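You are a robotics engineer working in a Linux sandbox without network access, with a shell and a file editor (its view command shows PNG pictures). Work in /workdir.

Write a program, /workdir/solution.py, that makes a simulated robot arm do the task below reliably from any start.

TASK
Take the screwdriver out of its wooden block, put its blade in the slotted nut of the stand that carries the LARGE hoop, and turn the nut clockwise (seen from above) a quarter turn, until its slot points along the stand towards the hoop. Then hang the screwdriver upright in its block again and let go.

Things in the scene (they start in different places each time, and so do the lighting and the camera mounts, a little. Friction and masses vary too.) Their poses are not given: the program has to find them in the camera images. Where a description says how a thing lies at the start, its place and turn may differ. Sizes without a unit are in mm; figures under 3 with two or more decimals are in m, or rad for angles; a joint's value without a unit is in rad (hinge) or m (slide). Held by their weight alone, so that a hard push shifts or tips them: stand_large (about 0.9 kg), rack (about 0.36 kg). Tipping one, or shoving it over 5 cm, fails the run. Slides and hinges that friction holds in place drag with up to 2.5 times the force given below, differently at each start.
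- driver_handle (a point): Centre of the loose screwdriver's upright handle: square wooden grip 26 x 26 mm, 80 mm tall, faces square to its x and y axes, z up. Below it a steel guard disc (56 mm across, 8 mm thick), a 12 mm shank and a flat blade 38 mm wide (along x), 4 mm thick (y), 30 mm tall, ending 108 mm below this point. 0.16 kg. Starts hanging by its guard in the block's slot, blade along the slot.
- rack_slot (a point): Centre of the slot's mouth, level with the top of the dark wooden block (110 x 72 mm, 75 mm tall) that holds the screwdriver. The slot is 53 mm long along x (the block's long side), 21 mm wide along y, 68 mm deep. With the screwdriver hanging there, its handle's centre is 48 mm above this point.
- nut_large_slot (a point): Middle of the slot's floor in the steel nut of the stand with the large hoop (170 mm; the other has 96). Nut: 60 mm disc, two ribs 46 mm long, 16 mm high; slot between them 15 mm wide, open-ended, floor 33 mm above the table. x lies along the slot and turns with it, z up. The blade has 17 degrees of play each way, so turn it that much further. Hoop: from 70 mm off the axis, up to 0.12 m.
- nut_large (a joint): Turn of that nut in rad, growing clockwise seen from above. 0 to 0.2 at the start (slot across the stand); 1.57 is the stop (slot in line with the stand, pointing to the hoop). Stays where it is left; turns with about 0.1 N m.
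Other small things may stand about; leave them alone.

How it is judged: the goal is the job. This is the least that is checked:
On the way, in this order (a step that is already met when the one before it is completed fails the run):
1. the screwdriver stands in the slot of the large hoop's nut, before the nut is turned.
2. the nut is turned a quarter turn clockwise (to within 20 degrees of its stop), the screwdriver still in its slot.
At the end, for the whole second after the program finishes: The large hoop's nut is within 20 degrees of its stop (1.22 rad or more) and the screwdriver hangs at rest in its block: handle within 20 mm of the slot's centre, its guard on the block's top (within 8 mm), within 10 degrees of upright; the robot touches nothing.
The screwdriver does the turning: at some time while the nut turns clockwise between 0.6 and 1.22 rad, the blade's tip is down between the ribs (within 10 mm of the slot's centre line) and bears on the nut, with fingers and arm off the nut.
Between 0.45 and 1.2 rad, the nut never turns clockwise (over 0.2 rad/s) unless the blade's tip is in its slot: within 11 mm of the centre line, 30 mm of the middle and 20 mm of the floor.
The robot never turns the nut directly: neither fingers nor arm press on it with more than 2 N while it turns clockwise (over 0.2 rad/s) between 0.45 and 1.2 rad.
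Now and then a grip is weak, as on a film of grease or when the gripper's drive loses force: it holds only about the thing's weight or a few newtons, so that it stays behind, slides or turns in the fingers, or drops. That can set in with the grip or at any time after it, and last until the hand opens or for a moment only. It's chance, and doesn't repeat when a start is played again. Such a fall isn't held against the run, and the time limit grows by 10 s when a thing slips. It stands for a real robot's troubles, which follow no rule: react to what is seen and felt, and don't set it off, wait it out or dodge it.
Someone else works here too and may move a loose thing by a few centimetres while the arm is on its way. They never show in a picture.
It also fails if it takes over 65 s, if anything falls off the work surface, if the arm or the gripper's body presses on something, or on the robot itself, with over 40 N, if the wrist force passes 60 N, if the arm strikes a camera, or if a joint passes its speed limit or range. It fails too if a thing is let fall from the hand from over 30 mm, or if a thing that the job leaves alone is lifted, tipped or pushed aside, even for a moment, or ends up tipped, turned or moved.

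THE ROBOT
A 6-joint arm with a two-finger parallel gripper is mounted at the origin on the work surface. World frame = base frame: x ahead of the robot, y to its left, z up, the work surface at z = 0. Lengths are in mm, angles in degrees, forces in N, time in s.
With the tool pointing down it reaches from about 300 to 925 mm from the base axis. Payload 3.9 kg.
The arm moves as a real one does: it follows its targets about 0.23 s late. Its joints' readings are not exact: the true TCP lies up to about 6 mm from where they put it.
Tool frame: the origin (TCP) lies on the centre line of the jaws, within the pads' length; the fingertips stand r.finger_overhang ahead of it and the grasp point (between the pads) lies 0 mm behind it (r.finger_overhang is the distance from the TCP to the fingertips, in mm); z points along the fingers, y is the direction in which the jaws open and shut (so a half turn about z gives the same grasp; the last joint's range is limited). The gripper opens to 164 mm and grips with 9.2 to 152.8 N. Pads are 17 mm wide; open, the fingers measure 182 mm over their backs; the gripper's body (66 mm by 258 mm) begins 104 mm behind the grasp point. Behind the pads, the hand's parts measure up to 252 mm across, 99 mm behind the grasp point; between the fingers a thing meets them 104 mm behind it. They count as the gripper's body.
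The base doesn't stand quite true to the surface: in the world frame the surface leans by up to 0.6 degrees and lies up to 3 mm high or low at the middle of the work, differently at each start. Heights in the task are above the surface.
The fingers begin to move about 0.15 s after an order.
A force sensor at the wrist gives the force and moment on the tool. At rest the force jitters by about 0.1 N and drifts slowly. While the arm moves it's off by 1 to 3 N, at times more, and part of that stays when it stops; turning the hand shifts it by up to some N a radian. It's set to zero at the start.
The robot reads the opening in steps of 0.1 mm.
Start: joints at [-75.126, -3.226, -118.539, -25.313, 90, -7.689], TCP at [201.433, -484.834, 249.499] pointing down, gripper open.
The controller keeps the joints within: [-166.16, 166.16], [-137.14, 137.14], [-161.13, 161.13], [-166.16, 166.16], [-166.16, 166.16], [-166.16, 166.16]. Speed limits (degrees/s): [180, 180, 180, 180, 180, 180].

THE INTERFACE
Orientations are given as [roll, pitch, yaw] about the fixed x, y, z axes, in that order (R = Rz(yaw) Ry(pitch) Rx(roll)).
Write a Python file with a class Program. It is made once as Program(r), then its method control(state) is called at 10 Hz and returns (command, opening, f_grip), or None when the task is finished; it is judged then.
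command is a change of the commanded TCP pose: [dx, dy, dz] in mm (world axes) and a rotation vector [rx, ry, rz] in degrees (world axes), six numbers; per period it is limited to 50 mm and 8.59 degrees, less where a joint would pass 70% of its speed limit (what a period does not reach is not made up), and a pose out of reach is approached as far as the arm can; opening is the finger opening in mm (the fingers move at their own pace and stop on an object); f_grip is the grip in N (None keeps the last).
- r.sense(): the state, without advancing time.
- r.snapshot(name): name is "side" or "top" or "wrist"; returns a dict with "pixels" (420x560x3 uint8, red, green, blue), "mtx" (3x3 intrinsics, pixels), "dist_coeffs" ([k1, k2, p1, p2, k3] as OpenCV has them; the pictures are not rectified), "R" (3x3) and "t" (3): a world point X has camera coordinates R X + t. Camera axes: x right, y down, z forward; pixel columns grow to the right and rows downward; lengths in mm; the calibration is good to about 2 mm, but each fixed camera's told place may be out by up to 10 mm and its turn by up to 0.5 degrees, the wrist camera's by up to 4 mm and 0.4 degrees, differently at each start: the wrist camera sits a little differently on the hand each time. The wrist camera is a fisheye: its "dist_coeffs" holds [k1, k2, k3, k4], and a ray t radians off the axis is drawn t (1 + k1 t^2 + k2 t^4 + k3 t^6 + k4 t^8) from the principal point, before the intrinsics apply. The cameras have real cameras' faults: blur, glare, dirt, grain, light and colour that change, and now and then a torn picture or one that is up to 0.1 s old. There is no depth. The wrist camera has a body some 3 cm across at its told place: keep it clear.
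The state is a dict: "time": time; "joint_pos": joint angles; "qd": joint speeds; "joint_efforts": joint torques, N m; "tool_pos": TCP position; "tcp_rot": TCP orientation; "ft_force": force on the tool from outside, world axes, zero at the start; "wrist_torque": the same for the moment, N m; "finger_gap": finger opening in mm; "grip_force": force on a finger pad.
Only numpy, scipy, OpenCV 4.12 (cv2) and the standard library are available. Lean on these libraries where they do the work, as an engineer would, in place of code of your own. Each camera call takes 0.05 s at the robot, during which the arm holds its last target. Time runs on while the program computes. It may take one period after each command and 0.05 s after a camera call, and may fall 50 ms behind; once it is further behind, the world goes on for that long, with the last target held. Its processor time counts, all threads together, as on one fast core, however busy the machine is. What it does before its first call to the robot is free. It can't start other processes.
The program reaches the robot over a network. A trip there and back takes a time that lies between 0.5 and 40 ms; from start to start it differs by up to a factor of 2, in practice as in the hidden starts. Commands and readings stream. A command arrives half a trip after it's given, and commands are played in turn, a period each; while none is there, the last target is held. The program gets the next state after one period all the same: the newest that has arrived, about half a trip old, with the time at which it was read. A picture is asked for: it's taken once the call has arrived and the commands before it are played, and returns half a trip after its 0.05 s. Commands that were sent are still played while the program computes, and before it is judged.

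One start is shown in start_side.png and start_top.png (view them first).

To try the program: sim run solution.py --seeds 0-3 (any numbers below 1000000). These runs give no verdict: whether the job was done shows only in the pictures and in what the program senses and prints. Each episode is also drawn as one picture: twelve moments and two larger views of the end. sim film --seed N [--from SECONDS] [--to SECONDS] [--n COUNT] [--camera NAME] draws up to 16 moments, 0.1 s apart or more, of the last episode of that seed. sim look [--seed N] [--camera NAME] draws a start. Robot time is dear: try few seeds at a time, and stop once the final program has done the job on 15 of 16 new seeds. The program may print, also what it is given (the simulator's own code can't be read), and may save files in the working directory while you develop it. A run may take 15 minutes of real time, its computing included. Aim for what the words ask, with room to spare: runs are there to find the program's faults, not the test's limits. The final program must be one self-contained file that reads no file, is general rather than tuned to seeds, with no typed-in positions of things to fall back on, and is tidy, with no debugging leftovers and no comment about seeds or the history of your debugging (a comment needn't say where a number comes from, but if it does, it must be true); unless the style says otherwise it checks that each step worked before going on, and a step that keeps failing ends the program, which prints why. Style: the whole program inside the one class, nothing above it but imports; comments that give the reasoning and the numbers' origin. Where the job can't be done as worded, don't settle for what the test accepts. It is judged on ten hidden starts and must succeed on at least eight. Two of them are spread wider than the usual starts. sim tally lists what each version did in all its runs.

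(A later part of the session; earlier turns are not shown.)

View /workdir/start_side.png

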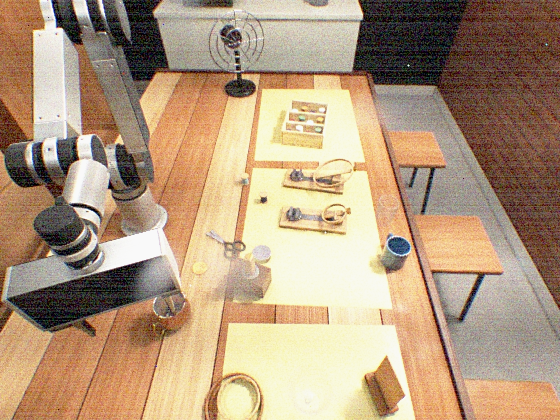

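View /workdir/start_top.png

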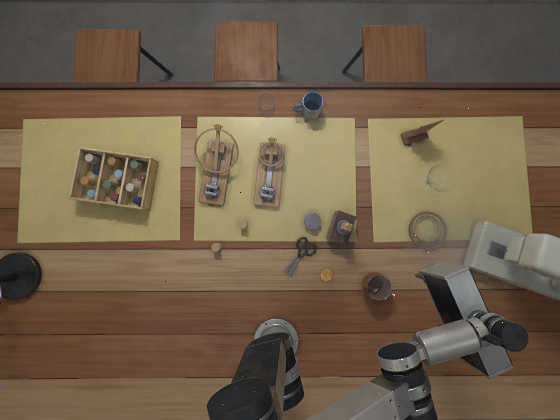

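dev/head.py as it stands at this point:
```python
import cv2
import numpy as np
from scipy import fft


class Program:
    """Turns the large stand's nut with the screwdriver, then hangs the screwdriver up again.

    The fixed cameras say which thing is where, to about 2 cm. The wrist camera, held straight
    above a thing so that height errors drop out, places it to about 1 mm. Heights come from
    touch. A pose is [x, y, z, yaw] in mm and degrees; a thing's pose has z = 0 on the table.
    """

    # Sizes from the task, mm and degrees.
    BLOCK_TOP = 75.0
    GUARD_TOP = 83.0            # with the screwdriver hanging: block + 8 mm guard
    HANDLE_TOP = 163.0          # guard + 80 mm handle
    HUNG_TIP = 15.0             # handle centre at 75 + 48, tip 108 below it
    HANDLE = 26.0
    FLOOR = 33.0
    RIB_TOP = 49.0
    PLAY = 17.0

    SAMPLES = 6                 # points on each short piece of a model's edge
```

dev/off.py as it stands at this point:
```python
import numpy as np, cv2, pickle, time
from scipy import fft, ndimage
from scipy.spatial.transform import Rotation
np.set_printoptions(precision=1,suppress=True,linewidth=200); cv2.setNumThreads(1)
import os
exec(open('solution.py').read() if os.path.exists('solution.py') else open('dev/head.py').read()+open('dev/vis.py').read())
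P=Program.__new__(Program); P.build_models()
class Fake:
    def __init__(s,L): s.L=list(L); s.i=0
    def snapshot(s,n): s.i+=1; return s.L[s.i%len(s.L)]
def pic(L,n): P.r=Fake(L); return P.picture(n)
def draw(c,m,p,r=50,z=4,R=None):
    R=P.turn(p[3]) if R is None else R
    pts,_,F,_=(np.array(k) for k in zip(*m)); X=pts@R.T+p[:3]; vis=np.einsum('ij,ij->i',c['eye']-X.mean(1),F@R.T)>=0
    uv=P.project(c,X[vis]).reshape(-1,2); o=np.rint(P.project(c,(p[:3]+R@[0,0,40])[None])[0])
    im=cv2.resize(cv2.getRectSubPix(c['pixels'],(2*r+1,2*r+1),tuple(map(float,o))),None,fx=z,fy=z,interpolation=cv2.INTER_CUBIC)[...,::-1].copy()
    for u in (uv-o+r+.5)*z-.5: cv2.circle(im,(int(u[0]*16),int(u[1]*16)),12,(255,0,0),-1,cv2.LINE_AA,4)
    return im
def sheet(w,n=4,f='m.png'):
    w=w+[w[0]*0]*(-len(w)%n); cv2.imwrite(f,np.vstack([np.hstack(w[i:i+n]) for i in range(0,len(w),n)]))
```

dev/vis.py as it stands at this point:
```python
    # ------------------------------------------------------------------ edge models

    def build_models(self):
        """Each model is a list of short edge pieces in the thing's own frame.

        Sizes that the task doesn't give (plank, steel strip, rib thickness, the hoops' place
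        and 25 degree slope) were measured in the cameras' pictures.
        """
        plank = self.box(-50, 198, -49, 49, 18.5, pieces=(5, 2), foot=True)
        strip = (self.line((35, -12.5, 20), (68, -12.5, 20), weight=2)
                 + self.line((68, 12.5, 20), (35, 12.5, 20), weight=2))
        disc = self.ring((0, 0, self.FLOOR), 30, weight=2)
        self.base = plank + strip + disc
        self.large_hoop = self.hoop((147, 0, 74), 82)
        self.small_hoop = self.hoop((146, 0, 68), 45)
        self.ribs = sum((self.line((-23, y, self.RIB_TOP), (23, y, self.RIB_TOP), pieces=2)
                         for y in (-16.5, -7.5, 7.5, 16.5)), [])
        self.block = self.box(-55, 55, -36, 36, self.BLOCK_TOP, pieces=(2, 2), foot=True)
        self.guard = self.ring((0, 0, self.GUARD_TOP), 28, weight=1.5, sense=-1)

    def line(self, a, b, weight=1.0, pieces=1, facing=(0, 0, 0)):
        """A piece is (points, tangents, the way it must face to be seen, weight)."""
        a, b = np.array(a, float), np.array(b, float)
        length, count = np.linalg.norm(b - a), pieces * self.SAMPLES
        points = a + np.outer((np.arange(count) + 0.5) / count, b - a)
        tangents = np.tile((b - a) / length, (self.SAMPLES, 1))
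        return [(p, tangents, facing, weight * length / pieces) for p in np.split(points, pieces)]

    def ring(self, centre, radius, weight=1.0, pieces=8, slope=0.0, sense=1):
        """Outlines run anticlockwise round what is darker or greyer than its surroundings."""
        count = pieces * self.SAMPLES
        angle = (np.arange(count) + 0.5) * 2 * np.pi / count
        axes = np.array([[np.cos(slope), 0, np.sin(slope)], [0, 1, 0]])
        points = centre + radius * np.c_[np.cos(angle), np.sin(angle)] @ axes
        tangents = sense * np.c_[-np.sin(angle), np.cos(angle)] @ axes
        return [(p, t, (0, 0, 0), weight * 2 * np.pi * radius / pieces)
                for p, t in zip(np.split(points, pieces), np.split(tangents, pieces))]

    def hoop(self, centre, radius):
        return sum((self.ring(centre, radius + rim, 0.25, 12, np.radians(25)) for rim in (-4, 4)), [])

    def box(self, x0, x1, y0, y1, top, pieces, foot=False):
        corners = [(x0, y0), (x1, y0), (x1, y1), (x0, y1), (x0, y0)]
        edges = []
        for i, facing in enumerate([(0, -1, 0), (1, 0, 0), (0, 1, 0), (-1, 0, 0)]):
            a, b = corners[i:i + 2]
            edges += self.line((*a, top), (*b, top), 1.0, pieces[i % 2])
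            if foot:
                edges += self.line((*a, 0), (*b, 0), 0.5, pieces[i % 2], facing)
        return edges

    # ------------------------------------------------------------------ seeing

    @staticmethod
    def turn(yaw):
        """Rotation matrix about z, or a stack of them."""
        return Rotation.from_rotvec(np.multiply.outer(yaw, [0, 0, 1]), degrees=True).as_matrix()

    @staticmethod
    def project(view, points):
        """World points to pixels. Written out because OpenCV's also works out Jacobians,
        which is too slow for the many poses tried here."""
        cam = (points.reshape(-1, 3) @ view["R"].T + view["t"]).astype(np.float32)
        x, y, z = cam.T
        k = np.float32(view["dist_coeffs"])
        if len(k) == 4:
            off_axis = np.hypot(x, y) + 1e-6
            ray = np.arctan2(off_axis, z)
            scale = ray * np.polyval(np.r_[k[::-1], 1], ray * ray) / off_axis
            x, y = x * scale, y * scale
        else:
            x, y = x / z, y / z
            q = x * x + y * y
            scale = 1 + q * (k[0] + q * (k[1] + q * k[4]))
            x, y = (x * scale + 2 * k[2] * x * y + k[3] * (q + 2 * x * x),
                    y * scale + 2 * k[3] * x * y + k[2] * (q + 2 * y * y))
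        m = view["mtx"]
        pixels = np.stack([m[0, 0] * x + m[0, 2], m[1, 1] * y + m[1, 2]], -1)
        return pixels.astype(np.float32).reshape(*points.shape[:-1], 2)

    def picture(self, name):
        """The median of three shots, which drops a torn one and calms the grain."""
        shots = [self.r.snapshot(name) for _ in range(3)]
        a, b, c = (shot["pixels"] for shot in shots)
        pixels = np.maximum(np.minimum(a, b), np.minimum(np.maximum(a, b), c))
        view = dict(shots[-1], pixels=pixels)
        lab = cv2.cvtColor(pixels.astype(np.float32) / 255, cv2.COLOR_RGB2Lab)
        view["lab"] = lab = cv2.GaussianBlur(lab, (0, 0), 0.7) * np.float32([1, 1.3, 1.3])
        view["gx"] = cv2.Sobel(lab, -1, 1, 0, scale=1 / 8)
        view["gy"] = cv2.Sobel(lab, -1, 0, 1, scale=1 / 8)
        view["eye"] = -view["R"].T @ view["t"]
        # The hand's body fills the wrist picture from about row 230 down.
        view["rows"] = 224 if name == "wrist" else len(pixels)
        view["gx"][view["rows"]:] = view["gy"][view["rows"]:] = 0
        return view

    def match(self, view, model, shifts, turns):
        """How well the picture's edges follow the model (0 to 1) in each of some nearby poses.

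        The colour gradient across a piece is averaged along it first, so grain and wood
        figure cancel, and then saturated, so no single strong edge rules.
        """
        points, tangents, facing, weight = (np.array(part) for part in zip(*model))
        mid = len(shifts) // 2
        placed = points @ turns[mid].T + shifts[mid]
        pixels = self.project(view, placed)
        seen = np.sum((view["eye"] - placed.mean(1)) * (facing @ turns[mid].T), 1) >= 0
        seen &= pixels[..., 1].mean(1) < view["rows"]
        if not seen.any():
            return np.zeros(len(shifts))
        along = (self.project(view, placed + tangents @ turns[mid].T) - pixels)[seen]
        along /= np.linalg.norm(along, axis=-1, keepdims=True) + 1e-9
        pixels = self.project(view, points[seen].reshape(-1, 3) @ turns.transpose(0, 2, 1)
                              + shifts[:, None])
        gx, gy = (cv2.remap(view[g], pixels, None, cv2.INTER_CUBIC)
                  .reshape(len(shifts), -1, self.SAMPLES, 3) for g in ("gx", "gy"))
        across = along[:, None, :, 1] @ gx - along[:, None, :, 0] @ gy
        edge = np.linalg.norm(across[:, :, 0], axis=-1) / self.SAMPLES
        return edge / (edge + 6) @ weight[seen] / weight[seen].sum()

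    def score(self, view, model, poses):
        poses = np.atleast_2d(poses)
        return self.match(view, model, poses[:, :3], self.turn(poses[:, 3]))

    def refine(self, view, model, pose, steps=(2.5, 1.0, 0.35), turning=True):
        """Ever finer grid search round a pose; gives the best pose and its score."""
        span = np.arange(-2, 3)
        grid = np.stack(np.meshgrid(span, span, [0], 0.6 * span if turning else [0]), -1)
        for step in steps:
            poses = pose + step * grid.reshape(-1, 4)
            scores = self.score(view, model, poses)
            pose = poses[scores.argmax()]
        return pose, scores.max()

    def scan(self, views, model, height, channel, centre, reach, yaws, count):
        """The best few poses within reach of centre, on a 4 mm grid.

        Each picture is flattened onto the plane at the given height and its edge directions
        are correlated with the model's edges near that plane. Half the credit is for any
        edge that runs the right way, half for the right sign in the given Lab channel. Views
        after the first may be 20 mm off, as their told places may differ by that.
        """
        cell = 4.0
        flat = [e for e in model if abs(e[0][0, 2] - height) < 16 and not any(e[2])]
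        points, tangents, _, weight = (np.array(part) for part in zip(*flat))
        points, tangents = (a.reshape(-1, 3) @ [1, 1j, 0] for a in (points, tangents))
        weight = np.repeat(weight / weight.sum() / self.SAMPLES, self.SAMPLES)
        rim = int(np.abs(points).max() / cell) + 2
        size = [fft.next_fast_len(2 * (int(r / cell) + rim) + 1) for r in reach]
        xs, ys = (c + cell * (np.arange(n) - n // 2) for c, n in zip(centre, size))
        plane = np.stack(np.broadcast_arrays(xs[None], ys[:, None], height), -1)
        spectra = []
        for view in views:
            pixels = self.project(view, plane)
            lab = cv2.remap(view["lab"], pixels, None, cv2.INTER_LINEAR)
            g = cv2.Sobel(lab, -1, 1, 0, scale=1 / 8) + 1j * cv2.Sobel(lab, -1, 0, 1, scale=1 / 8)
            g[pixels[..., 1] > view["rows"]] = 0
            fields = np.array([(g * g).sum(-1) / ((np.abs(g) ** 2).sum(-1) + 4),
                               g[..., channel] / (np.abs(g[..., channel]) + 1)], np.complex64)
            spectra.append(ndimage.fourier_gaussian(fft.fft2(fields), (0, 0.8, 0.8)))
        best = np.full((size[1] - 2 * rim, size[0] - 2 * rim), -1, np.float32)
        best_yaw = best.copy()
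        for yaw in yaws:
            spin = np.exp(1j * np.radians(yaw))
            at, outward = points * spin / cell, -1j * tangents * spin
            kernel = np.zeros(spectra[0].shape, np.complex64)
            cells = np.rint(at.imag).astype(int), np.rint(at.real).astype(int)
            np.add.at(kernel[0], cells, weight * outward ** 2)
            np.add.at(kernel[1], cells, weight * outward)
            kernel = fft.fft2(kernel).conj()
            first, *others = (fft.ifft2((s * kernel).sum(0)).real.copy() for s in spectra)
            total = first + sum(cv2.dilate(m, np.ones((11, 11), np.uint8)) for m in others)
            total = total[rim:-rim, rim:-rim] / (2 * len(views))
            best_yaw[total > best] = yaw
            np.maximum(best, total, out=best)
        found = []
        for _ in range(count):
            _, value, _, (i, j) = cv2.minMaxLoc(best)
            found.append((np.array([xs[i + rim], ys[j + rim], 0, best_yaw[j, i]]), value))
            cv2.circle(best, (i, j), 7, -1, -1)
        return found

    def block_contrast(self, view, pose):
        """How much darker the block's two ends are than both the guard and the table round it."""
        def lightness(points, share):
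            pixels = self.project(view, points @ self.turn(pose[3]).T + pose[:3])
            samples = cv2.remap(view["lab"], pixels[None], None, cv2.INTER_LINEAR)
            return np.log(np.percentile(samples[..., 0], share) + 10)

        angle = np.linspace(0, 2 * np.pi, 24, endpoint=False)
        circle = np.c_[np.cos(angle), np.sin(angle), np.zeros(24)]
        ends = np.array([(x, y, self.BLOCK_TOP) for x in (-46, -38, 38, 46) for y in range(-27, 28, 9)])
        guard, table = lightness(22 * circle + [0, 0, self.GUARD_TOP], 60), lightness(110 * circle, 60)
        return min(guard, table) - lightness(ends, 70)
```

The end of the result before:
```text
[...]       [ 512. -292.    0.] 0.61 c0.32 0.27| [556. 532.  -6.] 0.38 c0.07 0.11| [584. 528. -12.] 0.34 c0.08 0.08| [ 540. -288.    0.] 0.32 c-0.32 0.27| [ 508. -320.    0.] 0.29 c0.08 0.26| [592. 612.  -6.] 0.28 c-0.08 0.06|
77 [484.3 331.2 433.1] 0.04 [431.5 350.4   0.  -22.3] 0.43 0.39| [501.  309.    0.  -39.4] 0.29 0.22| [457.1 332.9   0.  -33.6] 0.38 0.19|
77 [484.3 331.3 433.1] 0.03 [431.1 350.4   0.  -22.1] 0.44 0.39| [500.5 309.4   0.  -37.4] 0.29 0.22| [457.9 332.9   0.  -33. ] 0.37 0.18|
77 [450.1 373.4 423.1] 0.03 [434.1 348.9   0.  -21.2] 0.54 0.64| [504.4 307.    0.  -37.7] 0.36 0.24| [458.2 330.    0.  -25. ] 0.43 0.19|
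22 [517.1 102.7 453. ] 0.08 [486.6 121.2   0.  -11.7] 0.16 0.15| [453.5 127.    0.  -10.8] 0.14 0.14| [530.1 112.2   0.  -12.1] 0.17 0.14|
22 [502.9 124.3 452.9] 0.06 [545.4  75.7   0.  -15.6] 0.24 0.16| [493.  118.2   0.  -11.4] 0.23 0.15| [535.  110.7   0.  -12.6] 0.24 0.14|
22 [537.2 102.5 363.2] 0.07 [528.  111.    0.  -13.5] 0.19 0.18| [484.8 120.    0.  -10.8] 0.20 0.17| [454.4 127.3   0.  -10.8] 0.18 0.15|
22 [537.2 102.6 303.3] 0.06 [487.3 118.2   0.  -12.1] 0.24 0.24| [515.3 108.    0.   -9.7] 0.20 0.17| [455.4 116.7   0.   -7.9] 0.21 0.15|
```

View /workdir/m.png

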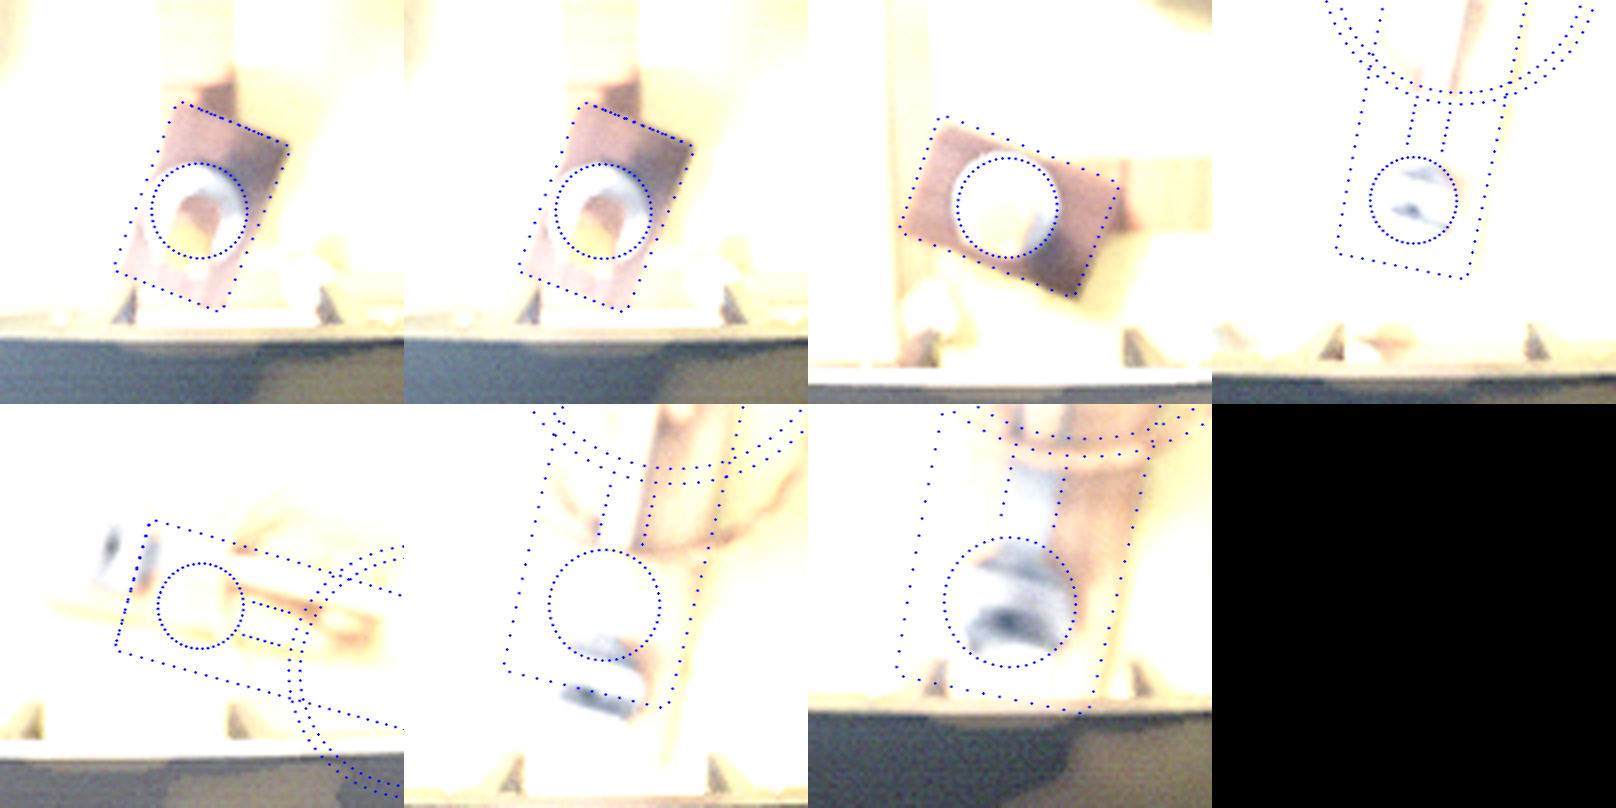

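```bash
cd /workdir; cat > dev/head.py <<'E'
import cv2
import numpy as np
from scipy import fft, ndimage
from scipy.spatial.transform import Rotation


class Program:
    """Turns the large stand's nut with the screwdriver, then hangs the screwdriver up again.

    The fixed cameras say which thing is where, to about 2 cm. The wrist camera, held straight
    above a thing so that height errors drop out, places it to a millimetre or two. Heights come
    from touch. A thing's pose is [x, y, 0, yaw] in mm and degrees. The steps are generators
    that yield one command per period.
    """

    # Sizes from the task, in mm and degrees.
    BLOCK_TOP = 75.0
    GUARD_TOP = 83.0        # of the hanging screwdriver: block + 8 mm guard
    HUNG_TIP = 15.0         # handle's centre at 75 + 48, tip 108 below it
    HANDLE = 26.0
    FLOOR = 33.0
    RIB_TOP = 49.0
    PLAY = 17.0

    GRASP_Z = 108.0         # low on the handle, the fingertips still 14 mm above the guard
    CLEAR_Z = 195.0         # the empty fingertips pass 21 mm over the hanging handle
    CARRY_TIP = 155.0       # the carried blade passes 35 mm over the tallest hoop
    OPEN = 84.0
    GRIP = 50.0             # across 17 mm pads this holds 0.85 N m; the nut takes up to 0.25
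    CREEP = 1.4             # mm a period onto a contact: the arm is late and gives 5.5 N/mm
    SAMPLES = 6             # points on each short piece of a model's edge

    class Failure(Exception):
        """A step that cannot be made to work."""

    class Dropped(Exception):
        """The screwdriver is no longer between the fingers."""

    def __init__(self, r):
        cv2.setNumThreads(1)
        self.r = r
        self.build_models()
        self.steps = self.job()
        self.state = None
        self.position = self.attitude = None    # the commanded TCP pose
        self.opening = self.OPEN
        self.holding = False
        self.nut_turned = False
        self.reach = self.GRASP_Z - self.HUNG_TIP   # from the TCP down to the blade's tip
        self.lens_error = np.zeros(3)           # wrist camera's told place less its true one
        self.stand = self.rack = self.lens = None

    def control(self, state):
        self.state = state
        try:
            return next(self.steps, None)
        except self.Failure as why:
            print(f"Stopped at {state['time']:.1f} s: {why}")
            return None

    def note(self, text):
        print(f"{self.state['time']:5.1f} s  {text}")

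E
cat > dev/job.py <<'E'
    # ------------------------------------------------------------------ the job

    def job(self):
        self.sync()
        blocks = self.survey()
        yield from self.find_block(blocks)
        for _ in range(5):
            try:
                yield from self.pick()
                if not self.nut_turned:
                    yield from self.work_nut()
                yield from self.hang()
            except self.Dropped:
                self.holding = False
                self.note("the screwdriver has left the fingers")
                yield from self.recover()
            if self.nut_turned:
                self.note("done")
                return
        raise self.Failure("the screwdriver keeps slipping away")

    def survey(self):
        """Finds the large stand in the fixed cameras; gives likely blocks, the best first."""
        views = [self.picture("top"), self.picture("side")]
        area = (580, 0), (330, 600)     # centre and half sizes of the table within the arm's reach
        stands, blocks = [], []
        for pose, _ in self.scan(views, self.base, 22, 2, *area, np.arange(-180, 180, 5), 7):
            merit, fits = 0, []
            for view in views:
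                near, value = self.scan([view], self.base, 22, 2, pose, (24, 24),
                                        pose[3] + np.arange(-16, 17, 4), 1)[0]
                near, _ = self.refine(view, self.base, near, steps=(2.5, 1.0))
                large, small = (self.score(view, hoop, near)[0]
                                for hoop in (self.large_hoop, self.small_hoop))
                merit += value + large - small
                fits.append(near)
            stands.append((merit, fits[0]))
        merit, self.stand = max(stands, key=lambda entry: entry[0])
        self.note(f"large stand at {self.stand.round(1)}, merit {merit:.2f}")
        if merit < 0.5:
            raise self.Failure("no stand with a large hoop in sight")
        model = self.block + self.guard
        for pose, value in self.scan(views, model, 77, 0, *area, np.arange(-90, 90, 6), 8):
            aside, _ = self.scan(views[1:], model, 77, 0, pose, (24, 24), [pose[3]], 1)[0]
            value += self.block_contrast(views[0], pose) / 2 + self.block_contrast(views[1], aside) / 4
            blocks.append((value, pose))
        return [pose for _, pose in sorted(blocks, key=lambda entry: -entry[0])[:3]]

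    def find_block(self, candidates):
        """Confirms the block with the wrist camera and calibrates that camera's place.

        A misplaced camera shifts what it sees by a vector that turns with the hand, so two
        looks a quarter turn apart give that vector. Without this it could be 6 mm off, more
        than the nut's slot allows.
        """
        for self.rack in candidates:
            for _ in range(3):
                yaw = self.wrist_yaw(self.rack, self.rack[3])
                across = self.wrist_yaw(self.rack, yaw + 90)
                if not (yield from self.look_at_block(self.CLEAR_Z, across)):
                    break
                first = self.driver
                if not (yield from self.look_at_block(self.CLEAR_Z, yaw)):
                    break
                spread = (self.turn(across) - self.turn(yaw))[:2, :2]
                error = np.append(np.linalg.solve(spread, (first - self.driver)[:2]), 0)
                if np.linalg.norm(error) < 9:   # otherwise the block was moved in between
                    self.lens_error = self.downward(0).inv().apply(error)
                    for pose in self.rack, self.driver:
                        pose[:3] -= self.turn(yaw) @ error
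                    self.note(f"block at {self.rack.round(1)}, lens error {error[:2].round(1)}")
                    return
        raise self.Failure("cannot find the screwdriver in its block")

    def pick(self):
        """Takes the hanging screwdriver, the blade's width along the tool's x axis."""
        for _ in range(4):
            yaw = self.wrist_yaw(self.rack, self.rack[3])
            yield from self.move([*self.driver[:2], self.CLEAR_Z], yaw, settle=False)
            clear = yield from self.move([*self.driver[:2], self.GRASP_Z], speed=14, limit=8)
            if clear and self.unmoved(self.block + self.guard, 77, 0, self.rack):
                if (yield from self.grip()):
                    self.reach = self.state["tool_pos"][2] - self.HUNG_TIP
                    self.rest = self.guard_in_hand(self.picture("wrist"))
                    if (yield from self.lift_out()):
                        return
                self.note("poor grip, taking hold again")
                yield from self.release()
            yield from self.rise(self.CLEAR_Z)
            if not (yield from self.look_at_block(self.CLEAR_Z)):
                raise self.Dropped
        raise self.Failure("cannot get a firm grip on the screwdriver")

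    def lift_out(self):
        """Lifts the screwdriver clear. If the grip gives way on the way up, sets it back."""
        start = self.position.copy()
        for target in self.path([*start[:2], self.CARRY_TIP + self.reach], None, 16):
            yield self.command(*target)
            if not self.firm():
                yield from self.wait(2)
                slid = self.state["tool_pos"][2] - start[2]
                yield from self.touch_down(start[2], 2 * self.CREEP)
                return False
        return True

    def work_nut(self):
        """Puts the blade in the slot and turns, until the picture shows the slot in line."""
        slot = yield from self.look_at_stand(self.stand[3] + 84, self.CARRY_TIP)
        ribs_at = None
        for _ in range(4):
            slot = yield from self.look_at_stand(slot, 105)
            contact = yield from self.insert(slot, ribs_at)
            felt = False
            if contact is not None:
                felt = yield from self.twist(contact)
                ribs_at = None if felt else contact
            yield from self.rise(105 + self.reach, speed=10)
            slot = yield from self.look_at_stand(None, 105)
            short = slot - self.stand[3]
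            self.note(f"the slot is {short:.0f} degrees from its stop")
            if short < 10:
                self.nut_turned = True
                return
        raise self.Failure("the nut does not come round")

    def insert(self, slot, ribs_at):
        """Lowers the blade to the slot's floor; gives the TCP's height there, or None.

        A contact nearer the ribs' height than the floor's means either a rib or a screwdriver
        that has slid down in the fingers. Touching to either side tells which.
        """
        yaw = self.wrist_yaw(self.stand, slot, sweep=self.stand[3] - self.PLAY - slot)
        depth = self.RIB_TOP - self.FLOOR
        floor = self.FLOOR + self.reach if ribs_at is None else ribs_at - depth
        above = floor + depth + 14
        across = self.turn(slot)[:, 1]
        touches = []
        for offset in 0, 6, -6:
            spot = self.stand[:2] + offset * across[:2]
            yield from self.move([*spot, self.position[2]], yaw, settle=False)
            yield from self.move([*spot, above], speed=10, limit=6)
            contact = yield from self.touch_down(floor - 11)
            if contact is None:
                return None
            self.note(f"touched {contact - floor:.1f} mm above the expected floor")
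            touches.append((contact, spot))
            if contact < max(floor, touches[0][0] - depth) + depth / 2:
                return contact
            above = contact + depth + 4
            yield from self.rise(above)
        contact, spot = touches[0]
        yield from self.move([*spot, above])
        return (yield from self.touch_down(contact - 5))

    def twist(self, contact):
        """Turns the blade until the nut is at its stop; tells whether the nut was felt."""
        if not self.unmoved(self.base + self.large_hoop, 22, 2, self.stand):
            return True
        self.reach = contact - self.FLOOR
        left = (self.yaw() - self.stand[3] + 45) % 180 - 45 + self.PLAY + 1
        force, torque = self.state["ft_force"], self.state["wrist_torque"][2]
        felt, done, regrips = 0, 0.0, 0
        while done < left:
            if not self.firm():
                regrips += 1
                if regrips > 2:
                    break
                self.note("the grip gave way, taking hold again in the slot")
                done -= yield from self.regrip()
            resistance = self.state["wrist_torque"][2] - torque
            push = (self.state["ft_force"] - force) * [1, 1, 0]
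            felt += resistance > 0.05
            if resistance > 0.55 or np.linalg.norm(push) > 25 or (done > 65 and not felt):
                break
            step = min(np.clip((left - done) / 4, 1.0, 4.0), left - done)
            done += step
            # Giving way to a side force keeps the blade on the nut's axis.
            give = 0.03 * (push - np.clip(push, -2, 2))
            yield self.command(self.position + give, self.downward(self.yaw() - step))
        else:
            yield from self.wait(4)
        if not self.firm():
            yield from self.regrip()
        # Turning back by most of the play frees the blade without moving the nut.
        yield from self.move(self.position, self.state["tcp_rot"][2] + self.PLAY - 4)
        return felt > 0

    def regrip(self):
        """Eases and closes the fingers round the screwdriver as it stands in the nut's slot.

        Gives the angle by which the hand was turned back to unload the blade first.
        """
        back = (self.state["tcp_rot"][2] + 12 - self.yaw()) % 360
        yield from self.move(self.position, self.yaw() + back)
        yield from self.release(self.HANDLE + 9)
        yield from self.grip()
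        if not self.holding:
            raise self.Dropped
        return back

    def hang(self):
        """Lowers the screwdriver into the block until its guard rests, lets go and checks."""
        yield from self.rise(self.CARRY_TIP + self.reach, speed=12)
        if not (yield from self.look_at_block(self.CARRY_TIP + self.reach)):
            raise self.Failure("cannot find the empty block")
        yield from self.lower_into_block(self.wrist_yaw(self.rack, self.rack[3]))
        yield from self.release()
        yield from self.rise(max(self.CLEAR_Z, self.position[2] + 50))
        if not (yield from self.look_at_block(self.CLEAR_Z)):
            raise self.Dropped

    def lower_into_block(self, yaw):
        """If the blade lands on the block's top, it is tried a little to each side."""
        mouth, seat = self.BLOCK_TOP + self.reach, self.HUNG_TIP + self.reach
        above = mouth + 14
        for offset in (0, 0), (10, 0), (-10, 0), (20, 0), (-20, 0), (0, 8), (0, -8):
            spot = self.rack[:2] + self.turn(self.rack[3])[:2, :2] @ offset
            yield from self.move([*spot, self.position[2]], yaw, settle=False)
            yield from self.move([*spot, above], speed=12, limit=6)
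            contact = yield from self.touch_down(mouth - 12)
            if contact is None:
                yield from self.move([*spot, seat + 14], speed=6, limit=6, settle=False)
                contact = yield from self.touch_down(seat - 12)
                if contact is None or contact < mouth - 25:
                    return
            self.note("the blade is on the block's top")
            above = contact + 6
            yield from self.rise(above)
        raise self.Failure("the blade does not go into the block")

    def recover(self):
        self.opening = self.OPEN
        yield from self.rise(self.CLEAR_Z)
        if not (yield from self.look_at_block(self.CLEAR_Z)):
            raise self.Failure("the screwdriver has fallen")

    # ------------------------------------------------------------------ looking with the hand

    def hover(self, pose, height, yaw):
        """Holds the wrist camera above a thing and takes a picture."""
        spot = pose[:2] - self.downward(yaw).apply(self.lens)[:2]
        spot *= max(1, 315 / np.linalg.norm(spot))      # the arm reaches no nearer than 300
        yield from self.move([*spot, height], yaw)
        return self.picture("wrist")

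    def look_at_block(self, height, yaw=None):
        """Updates the block's pose; tells if it is there, with the screwdriver unless that is held."""
        model = self.block + (self.mouth if self.holding else self.guard)
        if yaw is None:
            yaw = self.wrist_yaw(self.rack, self.rack[3])
        for _ in range(3):
            view = yield from self.hover(self.rack, height, yaw)
            self.check_slide(view)
            found = self.scan([view], model, 77, 0, self.rack, (70, 70),
                              self.rack[3] + np.arange(-30, 31, 5), 1)
            pose, value = found[0]
            pose, _ = self.refine(view, model, pose)
            self.note(f"block {pose.round(1)} {value:.2f} contrast {self.block_contrast(view, pose):.2f}")
            if value < 0.22:
                return False
            shift, self.rack = np.linalg.norm((pose - self.rack)[:2]), pose
            if shift < 25:
                break
        if self.holding:
            return True
        self.driver, edges = self.refine(view, self.guard, pose, turning=False)
        self.note(f"guard {(self.driver-pose).round(1)} {edges:.2f}")
        return self.block_contrast(view, pose) > 0.03 and edges > 0.25

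    def look_at_stand(self, slot, tip_height):
        """Updates the stand's pose; gives the heading of the nut's slot."""
        for _ in range(3):
            yaw = self.yaw() if slot is None else self.wrist_yaw(
                self.stand, slot, sweep=self.stand[3] - self.PLAY - slot)
            view = yield from self.hover(self.stand, tip_height + self.reach, yaw)
            self.check_slide(view)
            pose = self.locate_stand(view)
            shift, self.stand = np.linalg.norm((pose - self.stand)[:2]), pose
            if shift < 25:
                break
        # The slot is somewhere between across the stand (90) and along it (0).
        poses = pose + np.outer(np.arange(-10, 100, 2), [0, 0, 0, 1])
        scores = ndimage.gaussian_filter1d(self.score(view, self.ribs, poses), 2)
        self.note(f"stand {pose.round(1)} slot {poses[scores.argmax(), 3]-pose[3]:.0f} {scores.max():.2f} {scores.min():.2f}")
        return poses[scores.argmax(), 3]

    def locate_stand(self, view):
        """The stand's pose near where it was last seen.

        Glare can wash out all but the dark hole in the nut's middle, so dark spots are tried
        as well as the best edge fits, and the hole has a say in the final position.
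        """
        model = self.base + self.large_hoop
        starts = [pose for pose, _ in self.scan([view], self.base, 22, 2, self.stand, (70, 70),
                                                self.stand[3] + np.arange(-24, 25, 4), 2)]
        for reach in 16, 64:
            poses = self.around(self.stand, reach, 2.0)
            starts.append(poses[self.hole(view, poses).argmax()])
        fits = []
        for start in starts:
            pose, _ = self.refine(view, model, start, steps=(2.0, 0.8))
            poses = self.around(pose, 4, 0.5)
            merit = self.score(view, model, poses) + 0.3 * self.hole(view, poses)
            fits.append((merit.max(), poses[merit.argmax()], pose))
        merit, pose, raw = max(fits, key=lambda entry: entry[0])
        self.note(f"merit {merit:.2f} hole shift {(pose-raw)[:2]}")
        if merit < 0.2:
            raise self.Failure("cannot make out the stand from above")
        return pose

    @staticmethod
    def around(pose, reach, step):
        span = np.arange(-reach, reach + step / 2, step)
        return pose + np.stack(np.meshgrid(span, span, [0], [0]), -1).reshape(-1, 4)

    def hole(self, view, poses):
        """How much darker the nut's middle is than a ring round it, from -1 to 1."""
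        angle = np.arange(8) * np.pi / 4
        circle = np.c_[np.cos(angle), np.sin(angle), np.zeros(8)]
        points = poses[:, None, :3] + np.r_[2 * circle, 11 * circle] + [0, 0, self.FLOOR]
        pixels = self.project(view, points)
        light = cv2.remap(view["lab"], pixels, None, cv2.INTER_CUBIC)[..., 0]
        dip = (light[:, 8:].mean(1) - light[:, :8].mean(1)) * (pixels[:, 0, 1] < view["rows"] - 8)
        return dip / (np.abs(dip) + 15)

    def unmoved(self, model, height, channel, pose):
        """False if a last picture shows the thing clearly elsewhere: someone has moved it."""
        view = self.picture("wrist")
        best, _ = self.scan([view], model, height, channel, pose, (60, 60),
                            pose[3] + np.arange(-16, 17, 4), 1)[0]
        best, there = self.refine(view, model, best, steps=(2.0, 1.0))
        _, here = self.refine(view, model, pose, steps=(2.0, 1.0))
        self.note(f"unmoved {(best-pose).round(1)} {there:.2f} {here:.2f}")
        return there < 1.15 * here + 0.03

    def guard_in_hand(self, view):
        return None

    def check_slide(self, view):
        pass

    # ------------------------------------------------------------------ moving and gripping

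    def sync(self):
        self.position = np.array(self.state["tool_pos"], float)
        self.attitude = self.measured_attitude()

    def measured_attitude(self):
        return Rotation.from_euler("xyz", self.state["tcp_rot"], degrees=True)

    @staticmethod
    def downward(yaw):
        return Rotation.from_euler("xyz", [180, 0, yaw], degrees=True)

    def yaw(self):
        return self.attitude.as_euler("xyz", degrees=True)[2]

    @staticmethod
    def wrist_yaw(pose, yaw, sweep=0.0):
        """yaw or its half turn, whichever keeps the last joint nearer the middle of its range
        over a sweep. That joint is at zero when the hand faces away from the base."""
        bearing = np.degrees(np.arctan2(pose[1], pose[0]))
        return yaw - 180 * np.round((yaw + sweep / 2 - bearing) / 180)

    def command(self, position, attitude):
        if self.holding and self.state["finger_gap"] < self.HANDLE - 8:
            raise self.Dropped
        spin = (attitude * self.attitude.inv()).as_rotvec(degrees=True)
        change = np.r_[position - self.position, spin]
        self.position, self.attitude = np.array(position, float), attitude
        return change, self.opening, self.GRIP

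    def wait(self, periods):
        for _ in range(periods):
            yield self.command(self.position, self.attitude)

    def path(self, goal, yaw, speed):
        """Poses a period apart, on an arc round the base so that it stays within reach."""
        def polar(p):
            return np.array([np.hypot(p[0], p[1]), np.arctan2(p[1], p[0]), p[2]])

        start, end, attitude = polar(self.position), polar(goal), self.attitude
        spin = 0.0 if yaw is None else yaw - self.yaw()
        length = np.linalg.norm((end - start) * [1, max(start[0], end[0]), 1])
        # The pace is averaged over a ramp, which keeps the acceleration near 1 m/s^2.
        periods = int(np.ceil(max(length / speed, abs(spin) / 8, np.sqrt(length / 10), 1)))
        ramp = int(np.clip(np.ceil(max(length, abs(spin) * 3) / periods / 10), 1, 4))
        for share in np.cumsum(np.convolve(np.ones(periods), np.ones(ramp))) / (periods * ramp):
            radius, bearing, z = start + share * (end - start)
            yield (np.array([radius * np.cos(bearing), radius * np.sin(bearing), z]),
                   Rotation.from_euler("z", share * spin, degrees=True) * attitude)

    def move(self, goal, yaw=None, speed=36, limit=None, settle=True):
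        """Moves the TCP; with a limit, stops and gives False at that upward force in N."""
        before = self.state["ft_force"][2]
        targets = list(self.path(goal, yaw, speed))
        for i, target in enumerate(targets + targets[-1:] * (8 if settle else 0)):
            if limit and self.state["ft_force"][2] - before > limit:
                yield from self.back_off(4)
                return False
            if i > len(targets) and self.arrived():
                break
            yield self.command(*target)
        return True

    def arrived(self):
        lag = (self.measured_attitude() * self.attitude.inv()).magnitude()
        return np.linalg.norm(self.state["tool_pos"] - self.position) < 2 and lag < 0.01

    def rise(self, height, speed=25):
        yield from self.move([*self.position[:2], max(height, self.position[2])],
                             speed=speed, settle=False)

    def back_off(self, gap):
        yield self.command(np.append(self.position[:2], self.state["tool_pos"][2] + gap), self.attitude)
        yield from self.wait(4)

    def touch_down(self, lowest, speed=CREEP):
        """Creeps down to a contact and stays just touching; gives its height, or None."""
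        before = self.state["ft_force"][2]
        for _ in range(int(max(self.position[2] - lowest, 0) / speed) + 5):
            push = self.state["ft_force"][2] - before
            if push > 2.5:
                contact = self.state["tool_pos"][2]
                yield from self.back_off(0)
                return contact
            down = np.clip(self.position[2] - lowest, 0, speed)
            yield self.command(self.position - [0, 0, down], self.attitude)
        return None

    def firm(self):
        return (self.state["grip_force"] > self.GRIP / 3
                and abs(self.state["finger_gap"] - self.HANDLE) < 2)

    def grip(self):
        """Closes the fingers; tells whether they hold the handle by its faces, with full force."""
        self.opening, gaps = 0.0, []
        while len(gaps) < 5 or (np.ptp(gaps[-3:]) > 0.3 and len(gaps) < 20):
            yield from self.wait(1)
            gaps.append(self.state["finger_gap"])
        self.holding = gaps[-1] > self.HANDLE - 8
        return self.firm()

    def release(self, opening=OPEN):
        self.holding, self.opening = False, opening
        for _ in range(15):
            yield from self.wait(1)
            if self.state["finger_gap"] > min(opening - 1, 55):
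                return

E
python3 - <<'E'
s=open('dev/vis.py').read()
s=s.replace('''        self.guard = self.ring(''','''        self.mouth = self.box(-26.5, 26.5, -10.5, 10.5, self.BLOCK_TOP, pieces=(2, 1))
        self.guard = self.ring(''')
s=s.replace('''        view["eye"] = -view["R"].T @ view["t"]
        # The hand's body fills the wrist picture from about row 230 down.
        view["rows"] = 224 if name == "wrist" else len(pixels)
''','''        view["rows"] = len(pixels)
        if name == "wrist":
            view["rows"] = 223      # the hand's body fills the picture from about row 230 down
            view["t"] = view["t"] + view["R"] @ self.attitude.apply(self.lens_error)
        view["eye"] = -view["R"].T @ view["t"]
''')
open('dev/vis.py','w').write(s)
s=open('dev/job.py').read()
s=s.replace('''        self.sync()
        blocks =''','''        self.sync()
        shot = self.r.snapshot("wrist")
        self.lens = self.attitude.inv().apply(-shot["R"].T @ shot["t"] - self.position)
        yield self.command(self.position, self.downward(self.yaw()))
        blocks =''')
open('solution.py','w').write((open('dev/head.py').read()+s+open('dev/vis.py').read()).rstrip()+'\n')
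E
cat > dev/logwrap.py <<'E'

import pickle as _pk, sys as _sys
_Base=Program
class Program(_Base):
    def __init__(s,r):
        super().__init__(r); s._pics=[]; s._st=[]; s._key=None
    def picture(s,name):
        v=super().picture(name); f=_sys._getframe(1); tag=f.f_back.f_code.co_name if f.f_code.co_name=='hover' else f.f_code.co_name
        if s._key is None: s._key='%d'%abs(v['t'][0]*1000); print('KEY',s._key)
        s._pics.append((tag,name,s.state,{k:v[k] for k in ('pixels','mtx','dist_coeffs','R','t')},dict(holding=s.holding,reach=s.reach,stand=s.stand,rack=s.rack,err=s.lens_error,att=s.attitude.as_matrix(),pos=s.position.copy())))
        return v
    def control(s,st):
        try: o=super().control(st)
        except BaseException: s._dump(); raise
        g=s.steps; n=[]
        while g is not None and hasattr(g,'gi_code'): n.append(g.gi_code.co_name); g=g.gi_yieldfrom
        s._st.append(('/'.join(n[1:]),np.r_[s.position,s.yaw()],st))
        if o is None or st['time']>63 and len(s._st)%10==0: s._dump()
        return o
    def _dump(s): _pk.dump((s._pics,s._st),open(f'data/k_{s._key}.pkl','wb'))
E
cat > dev/run.sh <<'E'
#!/bin/bash
# usage: run.sh seeds [extra wrapper]
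cd /workdir; cat solution.py dev/logwrap.py $2 > dev/logged.py
sim run dev/logged.py --seeds $1 > last.txt 2>&1
awk '/^seed [0-9]+:/{s=$2; sub(":","",s)} /KEY/{system("mv data/k_"$2".pkl data/r_"s".pkl")}' last.txt; grep -v KEY last.txt
E
chmod +x dev/run.sh; time dev/run.sh 1-2
```

```text
seed 1: ran (39.73 s, 1.2 s of it while the program computed)
  peaks (forces smoothed over 0.04 s; joint_speed as a share of its limit): {'wrist_N': 15.09, 'joint_speed': 0.46}
  printed:
      0.2 s  large stand at [ 560.  -343.     0.    10.9], merit 1.38
      5.2 s  block [434.8 385.8   0.    2. ] 0.74 contrast 0.38
      5.2 s  guard [ 0.6 -0.4  0.   0. ] 0.64
      7.2 s  block [434.5 390.2   0.    2.2] 0.73 contrast 0.36
      7.2 s  guard [ 1.5 -0.6  0.   0. ] 0.64
      7.2 s  block at [436.3 387.9   0.    2.2], lens error [-1.5  2.4]
      9.1 s  unmoved [ 0.  -1.   0.   1.8] 0.57 0.57
     14.7 s  merit 0.59 hole shift [0. 0.]
     14.7 s  stand [ 572.  -358.6    0.    11.4] slot 80 0.35 0.22
     15.7 s  merit 0.61 hole shift [0. 0.]
     15.7 s  stand [ 571.2 -356.6    0.    10.2] slot 80 0.38 0.20
     20.0 s  touched 4.0 mm above the expected floor
     20.0 s  unmoved [-1.   2.   0.  -0.6] 0.37 0.37
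     26.0 s  merit 0.66 hole shift [ 0.  -0.5]
     26.0 s  stand [ 570.4 -355.1    0.    10.2] slot 4 0.41 0.20
     26.0 s  the slot is 4 degrees from its stop
     29.9 s  block [434.4 388.9   0.    2.2] 0.62 contrast -0.12
     38.2 s  block [434.1 388.6   0.    2. ] 0.74 contrast 0.38
     38.2 s  guard [-0.6  0.4  0.   0. ] 0.66
     38.2 s  done
seed 2: ran (36.4 s, 1.74 s of it while the program computed)
  peaks (forces smoothed over 0.04 s; joint_speed as a share of its limit): {'wrist_N': 18.47, 'joint_speed': 0.45}; upsets: ['stand_large was moved 19 mm at 13.3 s']
  printed:
      0.2 s  large stand at [389.  323.5   0.  -15.8], merit 0.74
      4.6 s  block [523.  -59.    0.  -15.9] 0.77 contrast 0.26
      4.6 s  guard [2.5 6.4 0.  0. ] 0.49
      6.6 s  block [518.4 -56.8   0.  -16.1] 0.76 contrast 0.28
      6.6 s  guard [ 0.6 -0.4  0.   0. ] 0.51
      6.6 s  block at [519.3 -51.3   0.  -16.1], lens error [ 0.2 -5.6]
      8.5 s  unmoved [0.  0.  0.  0.6] 0.52 0.52
     12.5 s  merit 0.61 hole shift [-0.5  0. ]
     12.5 s  stand [376.5 319.5   0.   -8.9] slot 78 0.27 0.16
     13.5 s  merit 0.62 hole shift [0. 0.]
     13.5 s  stand [393.7 310.3   0.   -8.9] slot 78 0.30 0.13
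     17.9 s  touched 2.1 mm above the expected floor
     17.9 s  unmoved [ 0.   2.   0.  -1.2] 0.47 0.47
     23.8 s  merit 0.66 hole shift [-0.5  0. ]
     23.8 s  stand [394.  315.1   0.   -8.7] slot 2 0.40 0.19
     23.8 s  the slot is 2 degrees from its stop
     26.4 s  block [519.3 -50.7   0.  -15.9] 0.73 contrast -0.02
     34.9 s  block [520.  -48.8   0.  -16.1] 0.73 contrast 0.26
     34.9 s  guard [2.1 3.6 0.  0. ] 0.48
     34.9 s  done
seed 1 drawn, picture: /workdir/pics/film_17_1.png
seed 2 drawn, picture: /workdir/pics/film_17_2.png
2 run

real	1m35.229s
user	0m0.056s
sys	0m0.063s
```

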